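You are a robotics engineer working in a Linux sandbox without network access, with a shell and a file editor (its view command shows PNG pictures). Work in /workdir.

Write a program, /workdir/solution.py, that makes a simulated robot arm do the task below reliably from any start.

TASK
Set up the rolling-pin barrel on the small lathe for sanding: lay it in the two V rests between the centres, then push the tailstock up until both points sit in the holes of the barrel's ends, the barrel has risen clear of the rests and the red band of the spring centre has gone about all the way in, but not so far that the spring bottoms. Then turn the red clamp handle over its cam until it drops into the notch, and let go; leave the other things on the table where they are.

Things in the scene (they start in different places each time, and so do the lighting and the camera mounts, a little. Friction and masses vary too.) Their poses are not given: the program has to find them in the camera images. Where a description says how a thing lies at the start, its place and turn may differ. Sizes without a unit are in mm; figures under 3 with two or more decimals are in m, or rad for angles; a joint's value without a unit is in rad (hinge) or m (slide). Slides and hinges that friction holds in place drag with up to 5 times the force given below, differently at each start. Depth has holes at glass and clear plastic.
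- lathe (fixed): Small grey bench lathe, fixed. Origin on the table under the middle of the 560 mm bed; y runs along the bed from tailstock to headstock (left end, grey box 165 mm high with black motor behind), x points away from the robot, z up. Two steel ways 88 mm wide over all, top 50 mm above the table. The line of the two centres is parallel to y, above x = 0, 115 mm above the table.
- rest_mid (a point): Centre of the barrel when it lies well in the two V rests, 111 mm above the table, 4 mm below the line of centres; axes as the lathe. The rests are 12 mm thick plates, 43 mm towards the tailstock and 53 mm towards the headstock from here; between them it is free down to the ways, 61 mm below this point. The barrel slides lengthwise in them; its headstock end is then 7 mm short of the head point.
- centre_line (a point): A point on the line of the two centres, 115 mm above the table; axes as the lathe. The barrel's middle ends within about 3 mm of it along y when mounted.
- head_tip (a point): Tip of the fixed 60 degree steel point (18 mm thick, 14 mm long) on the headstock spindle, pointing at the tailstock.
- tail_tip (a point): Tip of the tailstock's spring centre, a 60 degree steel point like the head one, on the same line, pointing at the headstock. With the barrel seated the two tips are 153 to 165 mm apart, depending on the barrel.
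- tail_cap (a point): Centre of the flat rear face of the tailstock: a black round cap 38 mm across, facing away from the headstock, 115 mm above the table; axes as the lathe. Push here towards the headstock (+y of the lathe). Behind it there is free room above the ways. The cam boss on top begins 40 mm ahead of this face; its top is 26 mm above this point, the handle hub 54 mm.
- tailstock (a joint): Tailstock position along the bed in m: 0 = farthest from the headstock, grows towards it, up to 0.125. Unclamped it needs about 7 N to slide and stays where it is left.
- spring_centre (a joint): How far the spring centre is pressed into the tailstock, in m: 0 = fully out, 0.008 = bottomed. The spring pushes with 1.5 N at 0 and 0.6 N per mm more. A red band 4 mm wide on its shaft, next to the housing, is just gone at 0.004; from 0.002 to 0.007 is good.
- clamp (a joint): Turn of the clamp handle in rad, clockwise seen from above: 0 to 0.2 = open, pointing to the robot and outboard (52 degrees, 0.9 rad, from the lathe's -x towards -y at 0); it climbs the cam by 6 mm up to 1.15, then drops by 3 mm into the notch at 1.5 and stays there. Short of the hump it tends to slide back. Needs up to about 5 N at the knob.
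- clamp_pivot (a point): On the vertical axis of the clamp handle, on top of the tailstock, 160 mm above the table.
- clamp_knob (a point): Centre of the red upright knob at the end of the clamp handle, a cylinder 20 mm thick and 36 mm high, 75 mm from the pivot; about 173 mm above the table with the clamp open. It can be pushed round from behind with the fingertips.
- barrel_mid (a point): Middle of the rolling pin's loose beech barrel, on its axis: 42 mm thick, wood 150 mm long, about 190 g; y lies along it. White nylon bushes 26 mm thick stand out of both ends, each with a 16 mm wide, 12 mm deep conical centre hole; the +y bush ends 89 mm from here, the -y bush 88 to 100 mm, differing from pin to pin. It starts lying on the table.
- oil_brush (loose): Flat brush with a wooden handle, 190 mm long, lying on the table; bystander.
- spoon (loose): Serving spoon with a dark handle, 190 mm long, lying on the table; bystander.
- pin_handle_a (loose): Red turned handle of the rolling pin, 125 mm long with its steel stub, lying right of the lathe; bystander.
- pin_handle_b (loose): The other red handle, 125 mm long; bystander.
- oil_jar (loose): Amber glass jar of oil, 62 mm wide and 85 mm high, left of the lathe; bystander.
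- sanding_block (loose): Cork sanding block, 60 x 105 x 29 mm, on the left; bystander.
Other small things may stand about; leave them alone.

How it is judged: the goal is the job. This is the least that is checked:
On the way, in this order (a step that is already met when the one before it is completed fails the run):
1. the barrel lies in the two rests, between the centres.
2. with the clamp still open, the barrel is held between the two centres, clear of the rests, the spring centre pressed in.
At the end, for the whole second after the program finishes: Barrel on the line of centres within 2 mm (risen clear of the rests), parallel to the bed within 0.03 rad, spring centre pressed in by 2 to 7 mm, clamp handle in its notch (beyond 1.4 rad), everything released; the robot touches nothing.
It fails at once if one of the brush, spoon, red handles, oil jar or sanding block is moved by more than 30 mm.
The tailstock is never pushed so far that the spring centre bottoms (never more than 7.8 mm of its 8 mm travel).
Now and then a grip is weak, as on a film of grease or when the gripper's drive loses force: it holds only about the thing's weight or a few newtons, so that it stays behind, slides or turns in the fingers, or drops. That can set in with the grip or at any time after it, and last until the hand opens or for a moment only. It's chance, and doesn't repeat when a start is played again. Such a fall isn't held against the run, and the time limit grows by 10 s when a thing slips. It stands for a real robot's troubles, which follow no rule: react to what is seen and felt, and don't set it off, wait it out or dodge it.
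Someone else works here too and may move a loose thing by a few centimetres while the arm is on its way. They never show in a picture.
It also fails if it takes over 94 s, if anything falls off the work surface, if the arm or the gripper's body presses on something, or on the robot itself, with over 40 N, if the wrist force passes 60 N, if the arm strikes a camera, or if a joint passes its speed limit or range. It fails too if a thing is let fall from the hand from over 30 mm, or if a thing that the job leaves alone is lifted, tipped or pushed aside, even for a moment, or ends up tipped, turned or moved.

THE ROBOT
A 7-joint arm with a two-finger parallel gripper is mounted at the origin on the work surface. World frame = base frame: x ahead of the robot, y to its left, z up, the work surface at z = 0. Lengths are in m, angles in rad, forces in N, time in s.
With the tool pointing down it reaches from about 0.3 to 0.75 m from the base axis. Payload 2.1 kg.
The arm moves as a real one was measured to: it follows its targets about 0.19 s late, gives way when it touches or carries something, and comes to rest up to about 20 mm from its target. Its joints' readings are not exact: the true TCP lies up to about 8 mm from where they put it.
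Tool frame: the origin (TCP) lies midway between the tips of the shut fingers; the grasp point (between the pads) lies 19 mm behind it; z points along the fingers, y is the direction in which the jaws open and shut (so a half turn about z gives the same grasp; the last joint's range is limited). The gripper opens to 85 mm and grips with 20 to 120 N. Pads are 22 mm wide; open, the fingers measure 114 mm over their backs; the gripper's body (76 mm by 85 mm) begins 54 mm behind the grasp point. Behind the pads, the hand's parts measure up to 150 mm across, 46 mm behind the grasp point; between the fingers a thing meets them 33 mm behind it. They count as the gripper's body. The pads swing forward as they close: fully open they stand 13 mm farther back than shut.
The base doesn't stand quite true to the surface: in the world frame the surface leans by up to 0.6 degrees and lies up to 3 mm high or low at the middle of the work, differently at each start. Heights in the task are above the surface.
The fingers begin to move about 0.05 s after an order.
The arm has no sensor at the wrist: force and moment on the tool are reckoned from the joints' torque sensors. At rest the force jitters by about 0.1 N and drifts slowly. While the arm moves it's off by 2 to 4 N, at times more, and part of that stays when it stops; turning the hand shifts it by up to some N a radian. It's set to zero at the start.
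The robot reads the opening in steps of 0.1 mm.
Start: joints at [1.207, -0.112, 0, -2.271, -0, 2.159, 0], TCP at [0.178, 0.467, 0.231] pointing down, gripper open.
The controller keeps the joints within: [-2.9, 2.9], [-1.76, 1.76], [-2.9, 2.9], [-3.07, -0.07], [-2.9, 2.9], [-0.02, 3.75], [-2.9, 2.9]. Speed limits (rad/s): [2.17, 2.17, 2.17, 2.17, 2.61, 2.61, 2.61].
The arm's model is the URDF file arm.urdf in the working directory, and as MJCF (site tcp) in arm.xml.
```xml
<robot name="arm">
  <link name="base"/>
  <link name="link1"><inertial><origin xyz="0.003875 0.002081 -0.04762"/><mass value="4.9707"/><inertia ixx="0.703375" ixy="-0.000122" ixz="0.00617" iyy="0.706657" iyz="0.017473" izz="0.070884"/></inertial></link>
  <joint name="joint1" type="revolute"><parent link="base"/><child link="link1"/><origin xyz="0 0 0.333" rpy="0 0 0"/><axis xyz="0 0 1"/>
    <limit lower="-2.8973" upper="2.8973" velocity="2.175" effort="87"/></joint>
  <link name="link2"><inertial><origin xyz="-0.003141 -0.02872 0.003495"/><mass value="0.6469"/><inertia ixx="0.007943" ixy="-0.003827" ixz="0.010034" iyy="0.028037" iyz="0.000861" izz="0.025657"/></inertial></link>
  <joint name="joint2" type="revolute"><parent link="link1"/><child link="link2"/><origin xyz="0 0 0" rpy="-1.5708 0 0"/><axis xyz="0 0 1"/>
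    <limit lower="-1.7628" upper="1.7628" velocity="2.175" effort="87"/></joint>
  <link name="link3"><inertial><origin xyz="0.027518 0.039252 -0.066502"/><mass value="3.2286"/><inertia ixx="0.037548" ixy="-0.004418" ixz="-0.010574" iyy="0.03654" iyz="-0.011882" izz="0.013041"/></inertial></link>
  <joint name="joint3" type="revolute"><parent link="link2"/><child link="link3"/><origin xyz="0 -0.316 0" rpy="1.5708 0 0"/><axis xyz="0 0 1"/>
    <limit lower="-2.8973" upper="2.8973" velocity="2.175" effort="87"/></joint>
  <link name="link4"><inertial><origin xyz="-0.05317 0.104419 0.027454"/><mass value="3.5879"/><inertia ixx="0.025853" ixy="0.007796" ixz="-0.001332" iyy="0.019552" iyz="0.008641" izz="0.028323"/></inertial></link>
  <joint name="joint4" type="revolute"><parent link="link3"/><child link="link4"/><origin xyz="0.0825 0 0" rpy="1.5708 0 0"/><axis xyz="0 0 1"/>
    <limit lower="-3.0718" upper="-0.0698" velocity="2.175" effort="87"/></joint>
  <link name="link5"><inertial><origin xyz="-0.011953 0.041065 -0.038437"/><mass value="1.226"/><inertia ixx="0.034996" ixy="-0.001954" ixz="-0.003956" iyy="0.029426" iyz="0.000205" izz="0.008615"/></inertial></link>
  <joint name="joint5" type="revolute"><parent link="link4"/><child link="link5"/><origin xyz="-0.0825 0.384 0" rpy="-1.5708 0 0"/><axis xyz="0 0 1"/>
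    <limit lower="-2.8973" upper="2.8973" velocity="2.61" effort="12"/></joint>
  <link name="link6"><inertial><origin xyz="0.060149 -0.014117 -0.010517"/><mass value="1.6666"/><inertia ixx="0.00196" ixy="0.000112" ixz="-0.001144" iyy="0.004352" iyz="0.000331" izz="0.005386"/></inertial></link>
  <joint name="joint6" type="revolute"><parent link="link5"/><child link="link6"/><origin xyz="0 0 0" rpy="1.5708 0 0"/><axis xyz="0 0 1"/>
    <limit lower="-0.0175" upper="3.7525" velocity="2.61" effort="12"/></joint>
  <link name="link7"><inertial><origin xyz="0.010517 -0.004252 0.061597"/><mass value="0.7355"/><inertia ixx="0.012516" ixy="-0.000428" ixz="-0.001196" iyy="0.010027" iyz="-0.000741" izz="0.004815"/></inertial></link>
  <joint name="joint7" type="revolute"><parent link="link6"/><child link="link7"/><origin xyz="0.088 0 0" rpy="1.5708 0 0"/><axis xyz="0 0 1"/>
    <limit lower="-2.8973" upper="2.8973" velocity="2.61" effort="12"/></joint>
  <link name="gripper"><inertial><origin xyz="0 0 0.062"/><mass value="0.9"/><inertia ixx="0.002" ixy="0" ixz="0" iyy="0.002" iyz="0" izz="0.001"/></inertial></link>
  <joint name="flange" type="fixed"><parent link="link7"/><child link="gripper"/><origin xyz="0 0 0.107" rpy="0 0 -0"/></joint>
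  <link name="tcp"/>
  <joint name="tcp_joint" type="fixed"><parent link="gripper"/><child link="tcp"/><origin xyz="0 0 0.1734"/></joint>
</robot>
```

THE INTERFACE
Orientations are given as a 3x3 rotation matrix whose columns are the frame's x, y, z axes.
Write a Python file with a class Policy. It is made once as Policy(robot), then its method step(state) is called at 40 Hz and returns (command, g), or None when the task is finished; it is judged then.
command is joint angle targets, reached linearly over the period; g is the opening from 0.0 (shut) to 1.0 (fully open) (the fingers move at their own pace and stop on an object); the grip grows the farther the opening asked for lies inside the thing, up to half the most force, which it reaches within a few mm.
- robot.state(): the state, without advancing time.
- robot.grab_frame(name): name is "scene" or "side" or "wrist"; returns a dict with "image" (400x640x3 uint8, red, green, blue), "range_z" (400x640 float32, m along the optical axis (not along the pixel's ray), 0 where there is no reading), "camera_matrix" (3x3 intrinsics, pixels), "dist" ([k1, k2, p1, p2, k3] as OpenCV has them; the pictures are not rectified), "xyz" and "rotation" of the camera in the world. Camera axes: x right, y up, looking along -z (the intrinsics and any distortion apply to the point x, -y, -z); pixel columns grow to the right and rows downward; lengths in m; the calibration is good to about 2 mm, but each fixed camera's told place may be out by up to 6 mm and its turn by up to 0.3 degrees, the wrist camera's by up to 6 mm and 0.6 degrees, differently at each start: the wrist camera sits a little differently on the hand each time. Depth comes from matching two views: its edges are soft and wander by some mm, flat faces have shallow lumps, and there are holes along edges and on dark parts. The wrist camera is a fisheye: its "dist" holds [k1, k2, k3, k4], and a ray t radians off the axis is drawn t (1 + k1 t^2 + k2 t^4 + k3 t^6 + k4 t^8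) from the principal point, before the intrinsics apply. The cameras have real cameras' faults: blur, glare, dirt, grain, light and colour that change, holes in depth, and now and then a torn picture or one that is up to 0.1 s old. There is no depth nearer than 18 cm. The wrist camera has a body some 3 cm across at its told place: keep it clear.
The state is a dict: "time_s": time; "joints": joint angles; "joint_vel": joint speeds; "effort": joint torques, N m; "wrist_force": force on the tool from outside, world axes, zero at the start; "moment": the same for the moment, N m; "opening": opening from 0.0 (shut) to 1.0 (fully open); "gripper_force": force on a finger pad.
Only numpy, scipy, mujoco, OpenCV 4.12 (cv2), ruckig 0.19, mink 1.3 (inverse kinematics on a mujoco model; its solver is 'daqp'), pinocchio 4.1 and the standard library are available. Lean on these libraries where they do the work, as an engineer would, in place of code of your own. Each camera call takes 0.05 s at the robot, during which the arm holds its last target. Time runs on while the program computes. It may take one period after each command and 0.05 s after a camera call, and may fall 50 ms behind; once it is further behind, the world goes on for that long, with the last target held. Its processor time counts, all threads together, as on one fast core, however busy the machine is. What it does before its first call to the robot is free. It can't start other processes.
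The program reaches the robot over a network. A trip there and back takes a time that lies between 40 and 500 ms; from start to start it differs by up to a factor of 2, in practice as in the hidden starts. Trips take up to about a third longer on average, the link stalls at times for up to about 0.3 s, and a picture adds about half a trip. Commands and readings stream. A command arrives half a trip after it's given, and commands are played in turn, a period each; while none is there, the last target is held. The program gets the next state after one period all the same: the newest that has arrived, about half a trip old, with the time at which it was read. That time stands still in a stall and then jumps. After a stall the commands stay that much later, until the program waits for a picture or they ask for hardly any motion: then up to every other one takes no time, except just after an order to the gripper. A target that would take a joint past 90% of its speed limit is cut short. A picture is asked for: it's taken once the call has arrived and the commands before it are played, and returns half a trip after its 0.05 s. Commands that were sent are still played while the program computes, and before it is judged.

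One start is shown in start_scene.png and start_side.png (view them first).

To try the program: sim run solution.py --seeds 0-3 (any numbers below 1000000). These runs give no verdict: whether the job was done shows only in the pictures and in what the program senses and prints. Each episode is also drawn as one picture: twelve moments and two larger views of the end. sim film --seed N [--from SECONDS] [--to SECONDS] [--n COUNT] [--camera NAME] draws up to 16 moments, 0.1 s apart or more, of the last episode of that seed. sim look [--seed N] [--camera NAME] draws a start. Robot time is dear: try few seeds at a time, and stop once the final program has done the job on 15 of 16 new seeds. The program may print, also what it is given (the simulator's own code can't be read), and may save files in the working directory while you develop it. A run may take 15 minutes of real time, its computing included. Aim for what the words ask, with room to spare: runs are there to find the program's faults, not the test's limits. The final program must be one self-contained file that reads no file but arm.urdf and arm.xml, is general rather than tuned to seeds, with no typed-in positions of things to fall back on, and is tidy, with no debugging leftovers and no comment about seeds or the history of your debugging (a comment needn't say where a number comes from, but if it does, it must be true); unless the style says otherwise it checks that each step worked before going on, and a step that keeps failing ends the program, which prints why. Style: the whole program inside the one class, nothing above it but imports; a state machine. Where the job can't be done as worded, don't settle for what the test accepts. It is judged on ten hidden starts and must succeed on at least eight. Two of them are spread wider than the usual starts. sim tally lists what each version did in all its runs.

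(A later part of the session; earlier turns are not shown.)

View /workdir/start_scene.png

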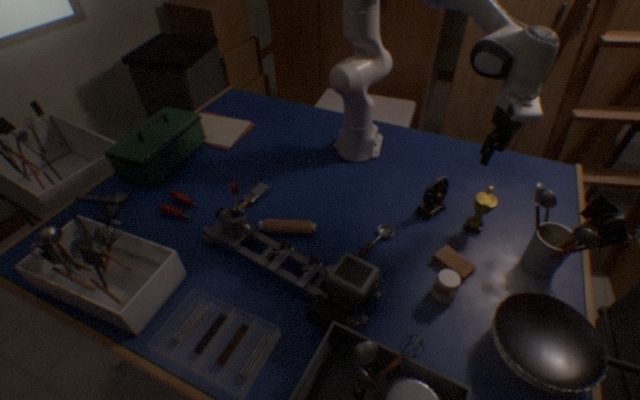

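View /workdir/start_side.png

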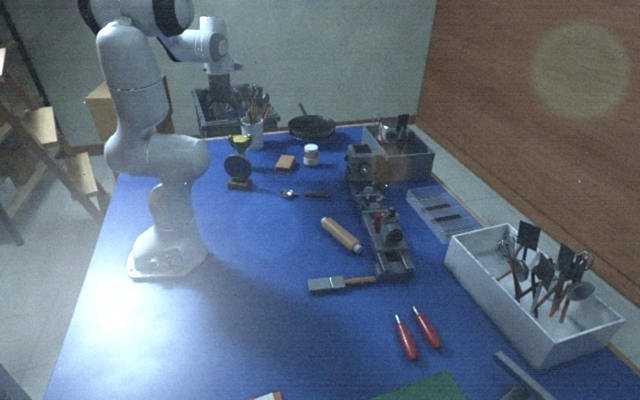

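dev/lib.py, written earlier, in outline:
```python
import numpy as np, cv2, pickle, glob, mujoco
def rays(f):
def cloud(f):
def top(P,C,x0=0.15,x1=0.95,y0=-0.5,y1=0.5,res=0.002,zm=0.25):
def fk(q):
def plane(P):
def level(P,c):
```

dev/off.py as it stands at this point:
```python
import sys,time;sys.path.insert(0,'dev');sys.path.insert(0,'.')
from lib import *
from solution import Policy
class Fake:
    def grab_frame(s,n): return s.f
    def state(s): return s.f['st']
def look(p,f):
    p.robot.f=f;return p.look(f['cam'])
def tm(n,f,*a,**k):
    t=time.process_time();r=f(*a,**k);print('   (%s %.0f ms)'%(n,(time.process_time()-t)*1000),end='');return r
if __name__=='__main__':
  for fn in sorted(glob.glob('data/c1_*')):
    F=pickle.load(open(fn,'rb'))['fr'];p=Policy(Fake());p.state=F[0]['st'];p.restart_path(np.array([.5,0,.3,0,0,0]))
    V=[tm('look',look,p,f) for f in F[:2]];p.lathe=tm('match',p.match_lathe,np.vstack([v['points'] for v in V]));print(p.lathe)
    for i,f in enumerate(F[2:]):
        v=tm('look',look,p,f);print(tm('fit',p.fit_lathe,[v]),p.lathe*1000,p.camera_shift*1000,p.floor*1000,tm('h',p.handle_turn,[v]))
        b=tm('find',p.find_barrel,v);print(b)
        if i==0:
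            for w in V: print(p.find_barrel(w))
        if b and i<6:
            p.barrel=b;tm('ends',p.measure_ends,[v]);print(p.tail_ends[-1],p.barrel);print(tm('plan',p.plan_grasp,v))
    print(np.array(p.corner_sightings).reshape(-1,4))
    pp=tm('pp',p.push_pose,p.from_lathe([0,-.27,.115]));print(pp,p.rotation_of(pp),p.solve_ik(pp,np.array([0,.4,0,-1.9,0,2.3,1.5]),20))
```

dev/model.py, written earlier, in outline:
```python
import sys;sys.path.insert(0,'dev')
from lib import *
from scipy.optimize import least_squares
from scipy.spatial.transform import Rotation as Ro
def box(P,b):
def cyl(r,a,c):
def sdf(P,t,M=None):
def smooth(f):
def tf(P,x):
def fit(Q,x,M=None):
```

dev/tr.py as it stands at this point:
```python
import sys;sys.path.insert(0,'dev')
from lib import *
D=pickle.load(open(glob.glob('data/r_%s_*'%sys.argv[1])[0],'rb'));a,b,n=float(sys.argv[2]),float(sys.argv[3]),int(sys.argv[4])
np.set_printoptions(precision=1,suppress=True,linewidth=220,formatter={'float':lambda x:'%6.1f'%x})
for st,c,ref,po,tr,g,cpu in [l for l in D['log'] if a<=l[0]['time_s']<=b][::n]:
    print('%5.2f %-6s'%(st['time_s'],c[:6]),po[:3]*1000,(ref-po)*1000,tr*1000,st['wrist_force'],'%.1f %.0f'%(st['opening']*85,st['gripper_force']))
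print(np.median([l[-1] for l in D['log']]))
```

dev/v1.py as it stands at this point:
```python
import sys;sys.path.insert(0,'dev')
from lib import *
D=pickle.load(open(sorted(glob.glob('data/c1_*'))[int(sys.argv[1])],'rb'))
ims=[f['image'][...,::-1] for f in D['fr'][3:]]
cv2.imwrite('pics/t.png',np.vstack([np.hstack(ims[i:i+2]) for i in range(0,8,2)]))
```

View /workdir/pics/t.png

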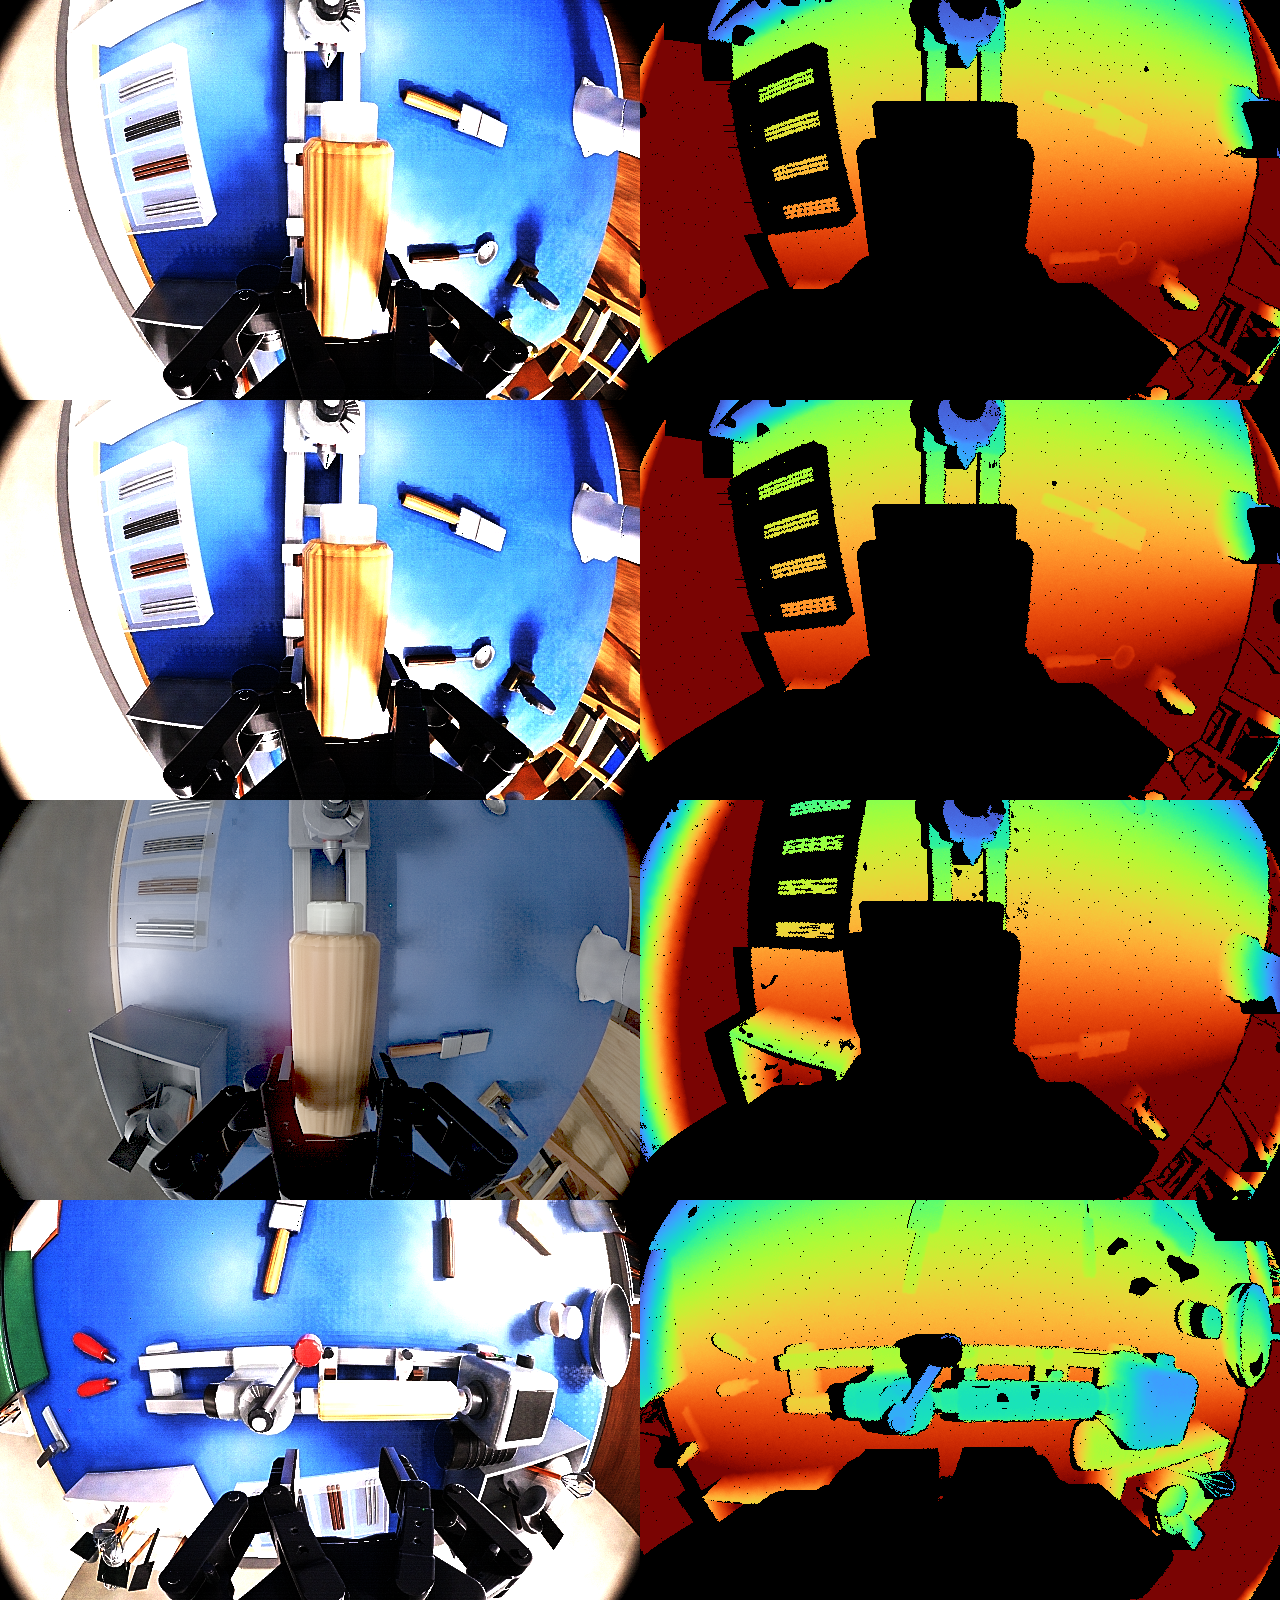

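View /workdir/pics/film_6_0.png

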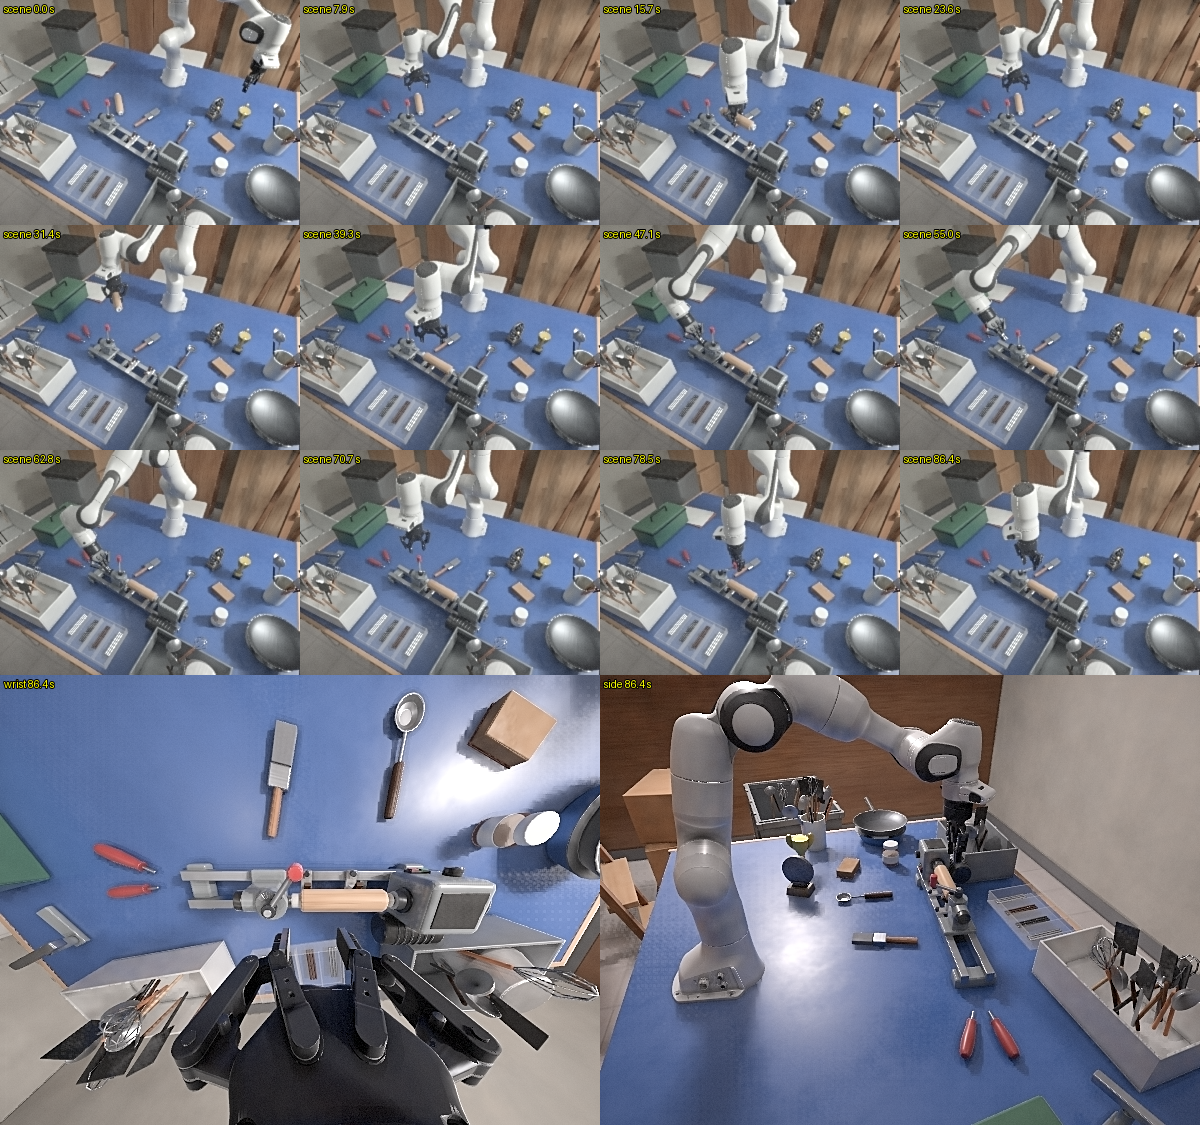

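```bash
cd /workdir; cat > dev/ident.py <<'E'
import sys;sys.path.insert(0,'dev')
from lib import *
from scipy.optimize import least_squares
from scipy.signal import savgol_filter
L=pickle.load(open(sorted(glob.glob('data/c1_*'))[1],'rb'))['log']
t=np.array([l[0]['time_s'] for l in L]);q=np.array([l[0]['joints'] for l in L]);qd=np.array([l[0]['joint_vel'] for l in L]);c=np.array([l[1] for l in L])
print(np.round(np.diff(t)[100:200]*1000))
m.opt.gravity[:]=0
# command clock: smooth upper envelope of state times
k=np.arange(len(t));off=t-k*.025
from scipy.ndimage import maximum_filter1d,median_filter
tc=k*.025+median_filter(off,15)
good=(maximum_filter1d(off,41)+maximum_filter1d(-off,41)<.04)
qdd=savgol_filter(qd,7,2,deriv=1,delta=.025,axis=0)
Js=[];tau=[]
for i in k:
    d.qpos[:]=q[i];d.qvel[:]=qd[i];mujoco.mj_forward(m,d);M=np.zeros((7,7));
    r=np.zeros(7);mujoco.mj_mulM(m,d,r,qdd[i]);tau.append(r+d.qfrc_bias)
    jp=np.zeros((3,7));jr=np.zeros((3,7));mujoco.mj_jacBody(m,d,jp,jr,m.body('gripper').id);Js.append(np.vstack([jp,jr]))
J=np.array(Js);tau=np.array(tau)
def res(x,full=False):
    e=np.array([np.interp(t-x[0],tc,c[:,j]) for j in range(7)]).T-q
    Kq=np.array([40,30,50,25,35,25,10])*x[1:8];Dq=np.array([4,6,5,5,3,2,1])*x[8:15]
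    Kx=np.repeat([400*x[15],15*x[16]],3);Dx=np.repeat([37*x[17],2*x[18]],3)
    w=np.einsum('nij,nj->ni',J,e)*Kx-np.einsum('nij,nj->ni',J,qd)*Dx
    u=e*Kq-qd*Dq+np.einsum('nij,ni->nj',J,w)-tau
    r=(u-np.sign(qd)*x[19:26]-x[26:33])*(abs(qd)>.01)*good[:,None]
    if full:return u,r
    return np.r_[r.ravel(),(x[1:19]-1)*2]
x0=np.r_[.08,np.ones(18),np.ones(7)*.5,np.zeros(7)]
x=least_squares(res,x0,loss='soft_l1',f_scale=.1).x
print(x[0],'\nKq',x[1:8],'\nDq',x[8:15],'\nKx',x[15:19],'\nFc',x[19:26],'\nb',x[26:33]);u,r=res(x,1);print(r.std(0))
for i in range(0,len(t),25):print(i,u[i].round(2),qd[i].round(2))
E
python dev/ident.py; python dev/tr.py 5823 66 81 12; cat > dev/band.py <<'E'
import sys;sys.path.insert(0,'dev')
from off import *
from model import ortho,Ro
rows=[]
for pid in sys.argv[1:]:
    D=pickle.load(open(glob.glob('data/r_%s_*'%pid)[0],'rb'));p=Policy(Fake());e=D['ev'][-1][3];p.__dict__.update(e);p.tries['grasp']=1;r=[]
    I=[f for f in D['fr'] if f['tag']=='inspect']
    for f in [I[0],I[3],I[-4],I[-1]]+[f for f in D['fr'] if f['tag']=='band'][-1:]:
        v=look(p,f);ok=p.fit_lathe([v]);print(ok,p.spring_at(p.lathe[3])*1000,end=' ')
        r.append(ortho(v,Ro.from_euler('z',p.lathe[2]).as_matrix(),p.from_lathe([0,p.lathe[3],0]),115,(-24,24),(12,60)))
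    while len(r)<5:r.append(r[0]*0)
    rows.append(np.hstack(r));print()
cv2.imwrite('pics/t.png',np.vstack(rows))
E
python dev/band.py 5823
```

View /workdir/pics/t.png

```text
[ 25.  25.  25.  17.  33.  25.  17.  33.  25.  25.  25.  25.  17.  33.  25.  17.  25.  33.  25.  25.  25.  25.  17.  33.  25.  17.  33.  25.  17.  33.  25.
  25.  17.  25.  25.  25.  33.  17.  25.  33.  17.  33.  25.  25.  25.  25.  25.  25.  17.  33.  25.  25.  25.  17.  33.  25.  25.  17.  25.  33. 283.  25.
  25.  25.  25.  25.  25.  25.  25.  25.  17.  33.  17.  25.  25.  33.  25.  25.  25.  25.  25.  25.  17.  33.  25.  25.  25.  17.  33.  17.  33.  25.  25.
  25.  17.  33.  25.  25.  25.  17.]
-0.007946126480062933 
Kq [0.2298 0.3858 1.5478 0.0481 0.0792 0.2101 0.0624] 
Dq [1.1972 0.6684 0.9821 0.2747 0.2023 0.6574 0.1602] 
Kx [0.3265 0.0376 0.6503 0.0837] 
Fc [0.0765 0.4784 0.4554 0.1221 0.1485 0.0886 0.0232] 
b [-0.2308 -0.5166  0.0752  0.2971 -0.0088  0.0743 -0.0044]
[0.3168 0.1675 0.2016 0.1259 0.0253 0.0464 0.0325]
0 [-0.02  0.04 -0.02 -0.    0.    0.    0.  ] [-0.  0.  0.  0.  0.  0.  0.]
25 [ 0.52 -0.49 -0.18  0.4  -0.11 -0.03  0.02] [-0.3  -0.13 -0.01  0.26  0.   -0.4  -0.  ]
50 [-0.94 -1.03 -0.36  0.59 -0.08 -0.09  0.03] [-0.    0.   -0.   -0.   -0.   -0.01  0.03]
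75 [-1.31  0.14 -2.23  0.42 -0.49  0.21  0.02] [-0.71  0.11 -0.    0.08  0.   -0.   -0.  ]
100 [-0.37  0.55 -1.61  0.51 -0.24  0.29 -0.02] [-0.88  0.18 -0.01  0.13  0.    0.04 -0.04]
125 [-0.97  0.07 -0.06  0.38 -0.    0.17 -0.  ] [-0.05  0.01  0.    0.01 -0.   -0.   -0.  ]
150 [-0.03 -0.12  0.82  0.39  0.01  0.16 -0.  ] [-0. -0. -0. -0. -0.  0. -0.]
175 [-0.82  0.27  0.13  0.32 -0.16  0.28 -0.03] [-0.03  0.04  0.    0.03 -0.    0.03 -0.  ]
200 [ 0.36 -0.17  0.3   0.33  0.01  0.2  -0.02] [-0.34  0.48 -0.    0.34 -0.    0.11 -0.33]
225 [ 0.05 -0.51  0.67  0.52  0.    0.13 -0.02] [ 0.   -0.    0.    0.01  0.    0.    0.  ]
250 [ 0.05 -0.41  0.66  0.42  0.    0.12 -0.02] [-0.  0.  0.  0.  0.  0.  0.]
275 [-1.01 -0.59  0.29  0.29  0.21  0.1  -0.  ] [ 0.51  0.    0.02  0.    0.   -0.    0.5 ]
300 [ 1.64 -1.    0.94  0.11 -0.02  0.07  0.04] [ 0.06 -0.01 -0.   -0.01 -0.   -0.    0.07]
325 [-0.14 -1.04 -0.21  0.13 -0.    0.07  0.02] [ 0.  0. -0. -0. -0.  0.  0.]
350 [-0.53 -1.1  -0.52  0.12 -0.06  0.06 -0.07] [ 0.   -0.    0.   -0.01 -0.   -0.   -0.  ]
375 [-0.3  -1.02 -0.54  0.17 -0.06  0.07  0.  ] [-0.11 -0.1  -0.   -0.13  0.    0.03 -1.36]
400 [-0.33 -1.07 -0.47  0.21 -0.    0.11 -0.01] [-0.09 -0.1   0.   -0.14 -0.    0.03 -1.18]
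425 [-0.26 -1.09 -0.19  0.15 -0.02  0.14 -0.03] [-0.   -0.01  0.   -0.01 -0.    0.   -0.04]
450 [-0.24 -1.   -0.18  0.15 -0.02  0.15 -0.02] [-0. -0. -0.  0.  0.  0. -0.]
475 [-0.2  -0.94 -0.22  0.19 -0.02  0.15  0.06] [-0.03  0.    0.    0.   -0.    0.    0.  ]
500 [-0.34 -0.48 -0.57  0.51 -0.07  0.2   0.01] [-0.15 -0.   -0.   -0.    0.    0.01  1.15]
525 [-0.3  -0.29 -0.6   0.46 -0.08  0.15  0.01] [-0.23  0.07 -0.    0.09  0.   -0.    1.72]
550 [-0.25 -0.17 -0.32  0.42 -0.05  0.05  0.01] [-0.16  0.05 -0.    0.07  0.   -0.    1.2 ]
575 [-0.26 -0.23 -0.    0.43 -0.    0.01  0.03] [-0.02  0.01  0.    0.01  0.    0.    0.2 ]
600 [-0.11 -0.27  0.16  0.44  0.    0.01  0.02] [ 0. -0.  0. -0.  0. -0.  0.]
625 [ 1.01 -0.35  1.06  0.41  0.08  0.    0.03] [ 0. -0. -0.  0.  0. -0.  0.]
650 [-0.35 -1.13  0.67  0.28  0.08 -0.03  0.01] [ 0.45  0.    0.01 -0.01 -0.    0.    0.45]
675 [-0.15 -1.18 -0.26  0.19 -0.   -0.02  0.02] [-0.   -0.01 -0.01 -0.01  0.    0.    0.  ]
700 [-0.08 -1.1  -0.2   0.18  0.   -0.02  0.02] [-0.  0. -0. -0. -0.  0.  0.]
725 [-0.13 -1.13 -0.26  0.23  0.03  0.15  0.03] [-0.03 -0.08 -0.   -0.2   0.34  0.36 -1.  ]
750 [-1.23 -1.05 -1.2  -0.28  0.31  0.36 -0.2 ] [-0.12 -0.28 -0.   -0.62  0.78  0.84 -2.3 ]
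775 [-0.16 -0.86  0.26 -0.46  0.11  0.19 -0.07] [-0.   -0.09 -0.   -0.08  0.    0.02 -0.15]
800 [-0.01 -0.74  0.39  0.03  0.05  0.18 -0.02] [ 0.  0. -0. -0. -0. -0.  0.]
825 [ 0.68 -1.1   0.98  0.37 -0.14  0.09 -0.09] [ 0.06 -0.    0.   -0.02 -0.56  0.02  0.52]
850 [-0.04 -0.8   0.41  0.29 -0.15  0.17  0.07] [ 0.31 -0.08  0.01 -0.17 -1.39  0.15  1.64]
875 [-0.03 -0.76 -0.45  0.03 -0.06  0.17  0.02] [ 0. -0.  0. -0. -0.  0. -0.]
900 [-0.13 -0.76 -0.54  0.02 -0.01  0.17  0.02] [-0.  0.  0.  0.  0.  0.  0.]
925 [-0.27 -0.77 -0.63  0.02  0.05  0.17  0.  ] [-0.  0. -0. -0. -0. -0.  0.]
950 [-0.34 -0.78 -0.48  0.01  0.11  0.17 -0.01] [-0.  0. -0.  0.  0. -0. -0.]
975 [-0.37 -0.79 -0.45  0.04  0.11  0.17 -0.02] [ 0. -0.  0. -0.  0.  0. -0.]
1000 [-0.34 -0.78 -0.41  0.04  0.08  0.17 -0.01] [-0.   -0.    0.   -0.    0.02  0.   -0.02]
1025 [-0.37 -0.77 -0.45  0.03  0.11  0.17 -0.02] [-0.   -0.    0.   -0.    0.03  0.   -0.03]
66.00 inspec [ 609.2  -32.5  228.0] [   2.3   54.5    6.4  653.9 -270.5    7.6] [  -8.1   -0.6    4.7   20.9  -18.3  -11.1] [   1.7   -8.0   -2.1] 0.0 0
66.30 inspec [ 608.6    5.1  230.6] [   3.5   26.1    4.4  301.7 -114.8   -7.0] [  -8.1   -1.8    6.6   29.0  -20.1  -29.4] [   4.0   -6.0   -1.0] 0.0 0
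66.60 inspec [ 607.7   39.4  235.2] [   4.4   -8.3   -0.2   18.8    4.0   -0.4] [  -7.1   -2.8    7.1   40.9  -21.0  -34.7] [   3.0   -2.8   -0.3] 0.0 0
66.90 inspec [ 608.9   33.9  236.1] [   3.2   -2.7   -1.1  -20.1   12.9   10.5] [  -7.1   -2.8    7.1   40.9  -21.0  -34.7] [   2.8   -2.9   -0.4] 0.0 0
67.85 clamp  [ 608.8   33.3  236.2] [  -0.8   -9.6   -1.9   45.3   13.3   11.2] [  -5.6   -4.0    6.6   29.6  -14.2  -29.2] [   3.4   -2.5   -0.0] 9.6 0
68.15 clamp  [ 606.6   23.6  234.5] [ -22.9  -44.8   -4.3  372.5   13.7    6.7] [  -4.3   -5.9    5.9   17.6   -5.2  -22.7] [   3.8   -1.1   -0.2] 49.9 0
68.45 clamp  [ 587.8  -29.6  228.8] [ -29.2  -38.2   -2.9  415.0   14.1   -3.9] [  -6.6   -5.3    6.3   13.7    4.1  -22.2] [   2.4   -0.6   -0.8] 50.0 0
68.75 clamp  [ 558.6  -78.6  225.9] [  -5.1    1.4   -0.9  104.4    1.7   -7.6] [  -9.6   -0.3    6.6   36.8    9.5  -26.7] [   1.7   -0.4   -0.6] 50.0 0
69.05 clamp  [ 546.7  -81.9  226.3] [   6.8    4.8   -1.3  -13.8   -2.3   -3.0] [  -6.0    5.7    6.2   25.8    8.4  -30.3] [   1.7   -0.3   -0.3] 50.0 0
69.35 clamp  [ 548.0  -75.3  226.3] [   5.4   -1.8   -1.3  -26.1   -2.3    2.4] [  -1.6    6.9    5.4    7.2    7.0  -30.3] [  -0.3    0.2   -0.5] 50.0 0
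69.64 clamp  [ 548.9  -74.1  226.5] [   4.5   -3.1   -1.5  -25.4   -3.0    5.1] [   1.6    5.1    4.4  -11.5    5.2  -27.6] [   0.1   -1.0   -1.6] 50.0 0
69.95 clamp  [ 549.0  -74.1  226.5] [   4.5   -3.1   -1.5   -9.1   -3.0    5.2] [   4.6    3.0    3.4  -22.7    3.2  -24.1] [   0.7   -0.4   -0.8] 50.0 0
70.25 clamp  [ 549.1  -74.1  225.1] [   4.4   -3.1   -0.1    1.5   -3.2    3.6] [   7.6    1.0    2.8  -24.6    1.2  -21.1] [   0.2   -1.2   -0.2] 50.0 0
70.55 clamp  [ 552.0  -74.5  224.0] [   1.5   -2.7  -12.9    3.6   -3.2    3.4] [   9.6   -0.9    3.1  -22.5   -0.9  -19.1] [   0.8    0.8    1.0] 50.0 0
70.85 clamp  [ 556.6  -75.2  214.3] [  -3.2   -2.0  -39.1    3.7   -3.0    3.9] [   9.3   -2.5    3.2  -20.1   -3.0  -16.9] [   0.1   -0.2    1.4] 50.0 0
71.15 clamp  [ 560.7  -76.7  176.7] [  -7.2   -0.4  -13.7    5.6   -3.4   -1.3] [   5.2   -3.3    3.1  -17.1   -5.1  -15.6] [   0.7    0.3    1.7] 50.0 0
71.45 clamp  [ 558.3  -77.2  160.3] [  -4.8    0.1    2.7    7.1   -4.4   -9.1] [   1.4   -3.3    5.1  -12.8   -7.8  -20.1] [   1.4   -0.4    1.5] 50.0 0
71.75 clamp  [ 558.5  -77.3  160.6] [  -5.1    0.1    2.4    7.1   -4.0   -5.7] [  -2.0   -3.3    7.3   -8.1  -10.6  -25.0] [   1.7   -0.5    0.1] 50.0 0
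72.05 clamp  [ 555.7  -76.9  162.8] [  -3.0    0.7    0.5   -5.5   -2.6   -1.2] [  -4.5   -3.3    8.2   -3.5  -13.0  -27.2] [   1.2   -1.1   -0.3] 50.0 0
72.35 clamp  [ 552.0  -76.4  164.3] [  -4.4    8.7   -1.2 -157.8   -2.8    1.1] [  -4.9   -3.4    7.8   -1.6  -14.9  -26.9] [   1.8   -0.7   -0.9] 50.0 0
72.65 clamp  [ 546.4  -72.1  163.6] [  -4.2   17.1   -0.6 -195.6   -2.9    0.9] [  -3.8   -1.9    7.3    4.7  -16.7  -26.2] [   1.5   -1.0    0.4] 50.0 0
72.95 clamp  [ 542.0  -58.5  163.2] [  -3.2   17.0   -0.2 -195.3    2.4    0.5] [  -2.9   -0.3    7.1   11.3  -17.2  -25.8] [   2.6   -3.7   -0.5] 50.0 1
73.25 clamp  [ 538.9  -47.0  163.7] [  -1.1   19.1   -0.7 -199.5    6.5   -0.3] [  -2.3    1.2    6.9   23.6  -14.0  -25.7] [   1.7   -5.7    0.7] 50.0 1
73.55 clamp  [ 536.9  -34.1  164.8] [   2.2   19.8   -1.8 -210.2    6.9    0.0] [  -1.6    3.0    6.1   34.9   -9.5  -26.0] [   0.4   -7.9    0.0] 50.0 2
73.84 clamp  [ 537.4  -21.1  165.6] [   5.6   19.8   -2.6 -226.7    7.0    1.4] [  -0.7    4.6    4.6   47.3   -4.9  -25.4] [  -0.7   -7.9    3.7] 50.0 3
74.15 clamp  [ 539.8   -7.1  166.9] [   9.4   17.9   -3.9 -237.3    7.0    9.0] [   0.4    5.7    2.4   57.7   -0.3  -22.1] [   2.5   -9.1    4.2] 50.0 3
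74.38 clamp  [ 543.4    1.1  167.9] [  14.2   20.4   -4.9 -288.9    6.8   16.8] [   1.4    6.3   -0.1   65.3    3.5  -14.4] [   2.1   -9.2    2.4] 50.0 2
74.74 clamp  [ 549.7   15.8  165.7] [  17.9   14.9   -2.7 -291.9    6.3   17.2] [   2.2    5.9   -2.3   66.3    6.6   -4.9] [   1.2   -7.4    2.7] 50.0 1
75.05 clamp  [ 558.6   27.8  159.6] [   9.7    3.7    3.4 -145.0    6.0   13.6] [   3.4    3.7   -2.0   56.7   10.8    4.9] [   2.0   -5.6   -1.0] 50.0 0
75.35 clamp  [ 566.3   32.4  156.0] [   2.1   -0.9    7.0  -87.6    3.1    7.3] [   3.2    0.8    1.9   28.8   13.7   12.6] [  -1.0   -6.2    1.3] 50.0 1
75.65 clamp  [ 566.9   32.0  156.5] [   1.5   -0.5    6.5  -66.0   -1.3   -1.0] [   3.7   -0.5    6.4   -4.2   14.2   14.1] [   1.1   -6.4    0.3] 50.0 0
75.95 clamp  [ 569.3   30.0  160.8] [  -0.9    1.6    2.2  -34.6   -2.7   -2.4] [   3.6   -0.2    9.2  -33.8   12.7   13.0] [   0.6   -5.2   -2.4] 50.0 0
76.25 clamp  [ 570.0   29.1  162.9] [  -1.7    2.4    0.1   -2.0   -2.6   -3.9] [   2.7    1.2    9.8  -44.5   10.9   10.7] [   0.9   -6.2   -2.3] 50.0 1
76.55 clamp  [ 570.3   28.9  163.1] [  -1.9    2.6   -0.1   18.1   -2.6   -3.6] [   1.4    2.9    9.8  -37.6    9.2    8.3] [   1.1   -7.0   -2.3] 50.0 1
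76.85 clamp  [ 570.3   28.9  163.1] [  -2.0    2.6   -0.1   21.8   -2.6   -3.5] [   0.2    4.6    9.7  -24.1    7.5    5.9] [   0.9   -6.8   -2.2] 50.0 1
77.15 clamp  [ 570.3   28.9  163.1] [ -10.0   -4.5   -0.1  161.9   -2.6   -3.5] [  -1.1    6.4    9.6  -10.2    5.8    3.6] [   0.7   -6.9   -2.2] 50.0 1
77.45 clamp  [ 569.5   30.1  163.1] [ -10.9   -7.1   -0.1  129.6   -2.5   -4.7] [  -2.5    7.6    9.6   -3.7    4.1    1.1] [   1.6   -5.4   -0.6] 50.0 0
77.75 clamp  [ 565.8   30.0  164.5] [  -7.2   -7.0   -1.5   27.5   -2.5   -5.2] [  -5.3    5.7    9.1  -19.9    2.4   -2.2] [   3.5   -5.6   -0.8] 50.0 0
78.05 clamp  [ 562.2   29.8  164.8] [  -3.6   -6.8   -1.8   23.8   -2.4   -7.2] [  -8.1    1.8    7.9  -15.7    0.8   -6.2] [   2.5   -5.9   -0.5] 50.0 0
78.35 clamp  [ 557.5   29.5  164.1] [   1.1   -6.5   -1.1   23.9   -2.2  -11.5] [  -8.7   -2.5    7.0   -2.2   -0.8  -12.4] [   3.7   -4.1   -0.5] 50.0 0
78.65 clamp  [ 553.7   26.8  163.6] [   4.8   -3.8   -0.6   22.2   -2.2  -14.0] [  -6.5   -6.0    6.5   13.3   -2.2  -21.3] [   2.4   -5.0   -0.1] 50.0 0
78.88 clamp  [ 554.0   23.5  163.3] [   4.6   -0.5    1.4   12.7   -2.5   -8.8] [  -4.1   -7.0    6.2   21.8   -3.3  -27.0] [   1.9   -3.6   -0.4] 50.0 0
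79.25 clamp  [ 556.5   20.8  163.3] [   2.1    2.2   50.8   -2.4   -2.8    1.5] [  -3.4   -6.4    6.2   21.5   -4.1  -26.8] [   2.0   -4.4    0.4] 50.0 0
79.46 clamp  [ 556.9   20.7  163.8] [   1.6    2.3   61.2   -4.9   -2.7    3.4] [  -2.5   -5.3    6.5   19.5   -5.5  -25.5] [   3.0   -4.6   -0.9] 50.0 0
79.85 clamp  [ 561.0   20.8  213.6] [  -1.1    2.0   11.5    3.9   -4.5   24.7] [  -3.5   -3.9    9.7   15.9   -7.3  -10.5] [   2.9   -4.7    1.5] 50.0 0
80.14 clamp  [ 558.7   20.7  227.1] [  30.9   -2.0    0.6  229.6  -29.8 -155.0] [  -3.5   -2.6    8.6   19.8  -10.6    8.0] [   3.9   -4.6   -1.3] 50.0 0
80.45 clamp  [ 562.7   18.0  229.0] [  51.8   -2.7    1.0  358.0  -37.9 -294.5] [  -1.8   -0.7    6.7   17.4  -11.1   20.5] [   1.6   -4.5   -0.6] 50.0 0
80.75 clamp  [ 605.3   13.4  233.8] [   9.7    1.8   -3.8  106.8   -2.8 -104.3] [  -2.0    1.8    2.9   22.7   -7.6    7.9] [   2.6   -2.9    0.3] 50.0 0
0.00133728350000073
True -73.71385867733954 True -2.891275356874834 True 4.5454479430423325 True 5.403557434953784 True 4.286000450454394
```

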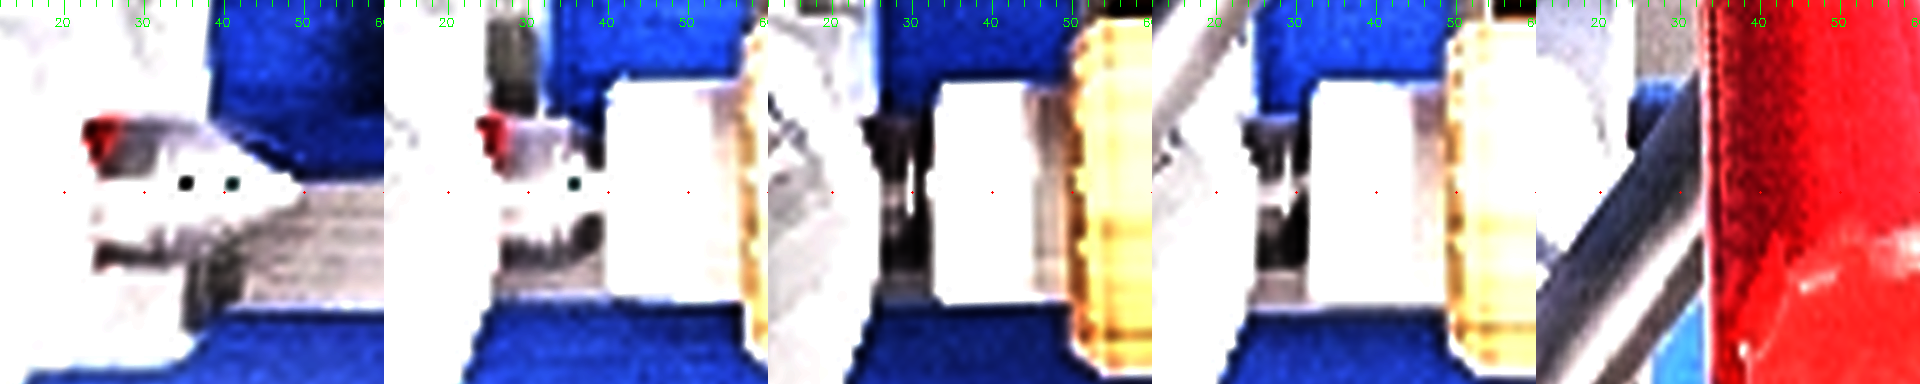

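```bash
cd /workdir; python - <<'E'
s=open('dev/ident.py').read()
s=s[:s.index('x0=np.r_')]+'''
x0=np.r_[.08,np.ones(18),np.ones(7)*.5,np.zeros(7)]
for free in ([0]+list(range(19,33)),[0]+list(range(8,15))+list(range(17,33)),[0]+list(range(8,33))):
    def mk(y):
        x=x0.copy();x[free]=y;return x
    r=least_squares(lambda y:res(mk(y)),x0[free],loss='soft_l1',f_scale=.1);x=mk(r.x)
    print(r.cost,x[0],'\\nKq',x[1:8],'\\nDq',x[8:15],'\\nKx',x[15:19],'\\nFc',x[19:26],'\\nb',x[26:33]);u,r=res(x,1);print(np.median(abs(r[abs(r).sum(1)>0]),0),r.std(0))
    if len(free)==15:
      for i in range(0,len(t),25):print(i,u[i].round(2),qd[i].round(2))
'''
open('dev/ident2.py','w').write(s)
E
python dev/ident2.py
```

```text
[ 25.  25.  25.  17.  33.  25.  17.  33.  25.  25.  25.  25.  17.  33.  25.  17.  25.  33.  25.  25.  25.  25.  17.  33.  25.  17.  33.  25.  17.  33.  25.
  25.  17.  25.  25.  25.  33.  17.  25.  33.  17.  33.  25.  25.  25.  25.  25.  25.  17.  33.  25.  25.  25.  17.  33.  25.  25.  17.  25.  33. 283.  25.
  25.  25.  25.  25.  25.  25.  25.  25.  17.  33.  17.  25.  25.  33.  25.  25.  25.  25.  25.  25.  17.  33.  25.  25.  25.  17.  33.  17.  33.  25.  25.
  25.  17.  33.  25.  25.  25.  17.]
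56.216146781073434 0.14761459724137876 
Kq [1. 1. 1. 1. 1. 1. 1.] 
Dq [1. 1. 1. 1. 1. 1. 1.] 
Kx [1. 1. 1. 1.] 
Fc [0.7025 1.3143 0.4548 1.0205 0.7953 0.9198 0.3901] 
b [-0.2451 -1.9457 -0.3447  0.8557  0.1687  0.0727  0.0331]
[0.1034 0.0703 0.     0.0405 0.     0.     0.0445] [0.9455 0.238  0.3786 0.2392 0.085  0.2478 0.5144]
0 [-0.03  0.05 -0.03 -0.02 -0.   -0.01  0.  ] [-0.  0.  0.  0.  0.  0.  0.]
25 [-1.31 -2.84 -0.87  1.84 -0.   -0.86  0.46] [-0.3  -0.13 -0.01  0.26  0.   -0.4  -0.  ]
50 [-0.67 -1.88 -0.16  1.31  0.09 -0.8   0.5 ] [-0.    0.   -0.   -0.   -0.   -0.01  0.03]
75 [-5.7   0.01 -3.76  1.93 -0.49  0.11  0.5 ] [-0.71  0.11 -0.    0.08  0.   -0.   -0.  ]
100 [-5.57 -0.01 -3.56  1.92 -0.5   0.92 -0.09] [-0.88  0.18 -0.01  0.13  0.    0.04 -0.04]
125 [-0.98 -0.54  0.01  1.82 -0.04  0.84 -0.18] [-0.05  0.01  0.    0.01 -0.   -0.   -0.  ]
150 [-0.16 -0.67  0.69  1.78 -0.01  0.81 -0.09] [-0. -0. -0. -0. -0.  0. -0.]
175 [-0.57 -0.81  0.51  1.83 -0.15  0.81 -0.31] [-0.03  0.04  0.    0.03 -0.    0.03 -0.  ]
200 [-0.7  -0.68  0.2   2.05 -0.08  0.84 -0.37] [-0.34  0.48 -0.    0.34 -0.    0.11 -0.33]
225 [ 0.11 -1.52  0.72  1.82 -0.06  0.56 -0.36] [ 0.   -0.    0.    0.01  0.    0.    0.  ]
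250 [ 0.05 -1.41  0.66  1.73 -0.07  0.56 -0.36] [-0.  0.  0.  0.  0.  0.  0.]
275 [-0.09 -1.88 -0.32  0.85  0.25  0.55  0.46] [ 0.51  0.    0.02  0.    0.   -0.    0.5 ]
300 [ 0.57 -3.27  0.01 -0.15  0.04  0.61  0.5 ] [ 0.06 -0.01 -0.   -0.01 -0.   -0.    0.07]
325 [-0.71 -3.24 -0.67 -0.17  0.1   0.6   0.45] [ 0.  0. -0. -0. -0.  0.  0.]
350 [-0.78 -3.25 -0.68 -0.18 -0.06  0.61 -0.04] [ 0.   -0.    0.   -0.01 -0.   -0.   -0.  ]
375 [-1.01 -3.28 -0.81 -0.23 -0.04  0.88 -0.29] [-0.11 -0.1  -0.   -0.13  0.    0.03 -1.36]
400 [-1.   -3.37 -0.79 -0.04 -0.    1.05 -0.31] [-0.09 -0.1   0.   -0.14 -0.    0.03 -1.18]
425 [-0.67 -3.34 -0.45  0.09 -0.15  1.11 -0.4 ] [-0.   -0.01  0.   -0.01 -0.    0.   -0.04]
450 [-0.63 -3.26 -0.41  0.07 -0.16  1.11 -0.4 ] [-0. -0. -0.  0.  0.  0. -0.]
475 [-0.96 -3.2  -0.78  0.17  0.11  1.11  0.5 ] [-0.03  0.    0.    0.   -0.    0.    0.  ]
500 [-0.88 -2.2  -0.6   1.49 -0.05  1.03  0.41] [-0.15 -0.   -0.   -0.    0.    0.01  1.15]
525 [-0.88 -0.65 -0.47  1.81 -0.14  0.56  0.35] [-0.23  0.07 -0.    0.09  0.   -0.    1.72]
550 [-0.83 -0.69 -0.42  1.8  -0.06  0.04  0.4 ] [-0.16  0.05 -0.    0.07  0.   -0.    1.2 ]
575 [-0.83 -0.82 -0.46  1.84  0.11 -0.17  0.5 ] [-0.02  0.01  0.    0.01  0.    0.    0.2 ]
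600 [-0.68 -0.85 -0.35  1.86  0.14 -0.16  0.51] [ 0. -0.  0. -0.  0. -0.  0.]
625 [-0.41 -0.88 -0.14  1.83  0.16 -0.17  0.5 ] [ 0. -0. -0.  0.  0. -0.  0.]
650 [ 0.93 -2.59  0.56 -0.06  0.21 -0.22  0.5 ] [ 0.45  0.    0.01 -0.01 -0.    0.    0.45]
675 [-0.64 -3.3  -0.67 -0.02  0.11  0.03  0.48] [-0.   -0.01 -0.01 -0.01  0.    0.    0.  ]
700 [-0.58 -3.26 -0.62 -0.01  0.13  0.05  0.49] [-0.  0. -0. -0. -0.  0.  0.]
725 [-1.06 -3.29 -0.85 -0.05  0.95  0.8  -0.06] [-0.03 -0.08 -0.   -0.2   0.34  0.36 -1.  ]
750 [-1.86 -4.41 -1.24 -2.03  1.59  3.04 -4.56] [-0.12 -0.28 -0.   -0.62  0.78  0.84 -2.3 ]
775 [-0.11 -2.73  0.14 -0.25  0.54  1.09 -0.44] [-0.   -0.09 -0.   -0.08  0.    0.02 -0.15]
800 [ 0.06 -2.43  0.29 -0.1   0.43  1.05 -0.43] [ 0.  0. -0. -0. -0. -0.  0.]
825 [ 0.32 -2.65  0.16 -0.14 -0.61  1.12  0.42] [ 0.06 -0.    0.   -0.02 -0.56  0.02  0.52]
850 [ 0.46 -2.67  0.27 -0.14 -0.67  1.02  0.31] [ 0.31 -0.08  0.01 -0.17 -1.39  0.15  1.64]
875 [-0.21 -2.48 -0.46 -0.05 -0.6   1.01  0.46] [ 0. -0.  0. -0. -0.  0. -0.]
900 [-0.23 -2.47 -0.47 -0.08 -0.57  1.01  0.44] [-0.  0.  0.  0.  0.  0.  0.]
925 [-0.61 -2.5  -0.76 -0.12 -0.05  1.03  0.29] [-0.  0. -0. -0. -0. -0.  0.]
950 [-0.81 -2.52 -0.74 -0.18  0.47  1.05  0.09] [-0.  0. -0.  0.  0. -0. -0.]
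975 [-0.88 -2.54 -0.75 -0.15  0.82  1.05 -0.18] [ 0. -0.  0. -0.  0.  0. -0.]
1000 [-0.9  -2.54 -0.73 -0.16  0.84  1.05 -0.45] [-0.   -0.    0.   -0.    0.02  0.   -0.02]
1025 [-1.03 -2.53 -0.85 -0.17  1.    1.05 -0.49] [-0.   -0.    0.   -0.    0.03  0.   -0.03]
49.10076803558803 0.14506399186906732 
Kq [1. 1. 1. 1. 1. 1. 1.] 
Dq [2.5537 1.1323 0.9931 1.2521 1.0603 1.41   1.0628] 
Kx [1.     1.     0.921  0.9747] 
Fc [-0.3281  1.2682  0.7563  0.9006  0.7353  0.6973  0.4145] 
b [-0.7419 -1.9368 -0.0961  0.8549  0.1721  0.2121  0.0412]
[0.2366 0.0777 0.     0.04   0.     0.     0.0219] [0.4553 0.2232 0.4862 0.1771 0.0741 0.1921 0.5187]
45.61142427532245 0.1259175893316851 
Kq [1. 1. 1. 1. 1. 1. 1.] 
Dq [2.6307 1.2016 1.0019 1.2586 1.3316 1.6957 1.3223] 
Kx [0.7109 0.5612 0.7292 0.6334] 
Fc [-0.2946  1.0809  0.7074  0.8273  0.6309  0.6528  0.281 ] 
b [-0.6147 -1.4285 -0.0065  0.5252  0.2734  0.0715  0.0193]
[0.2001 0.0952 0.     0.0592 0.     0.     0.0448] [0.3953 0.1883 0.372  0.178  0.1433 0.1734 0.4015]
```

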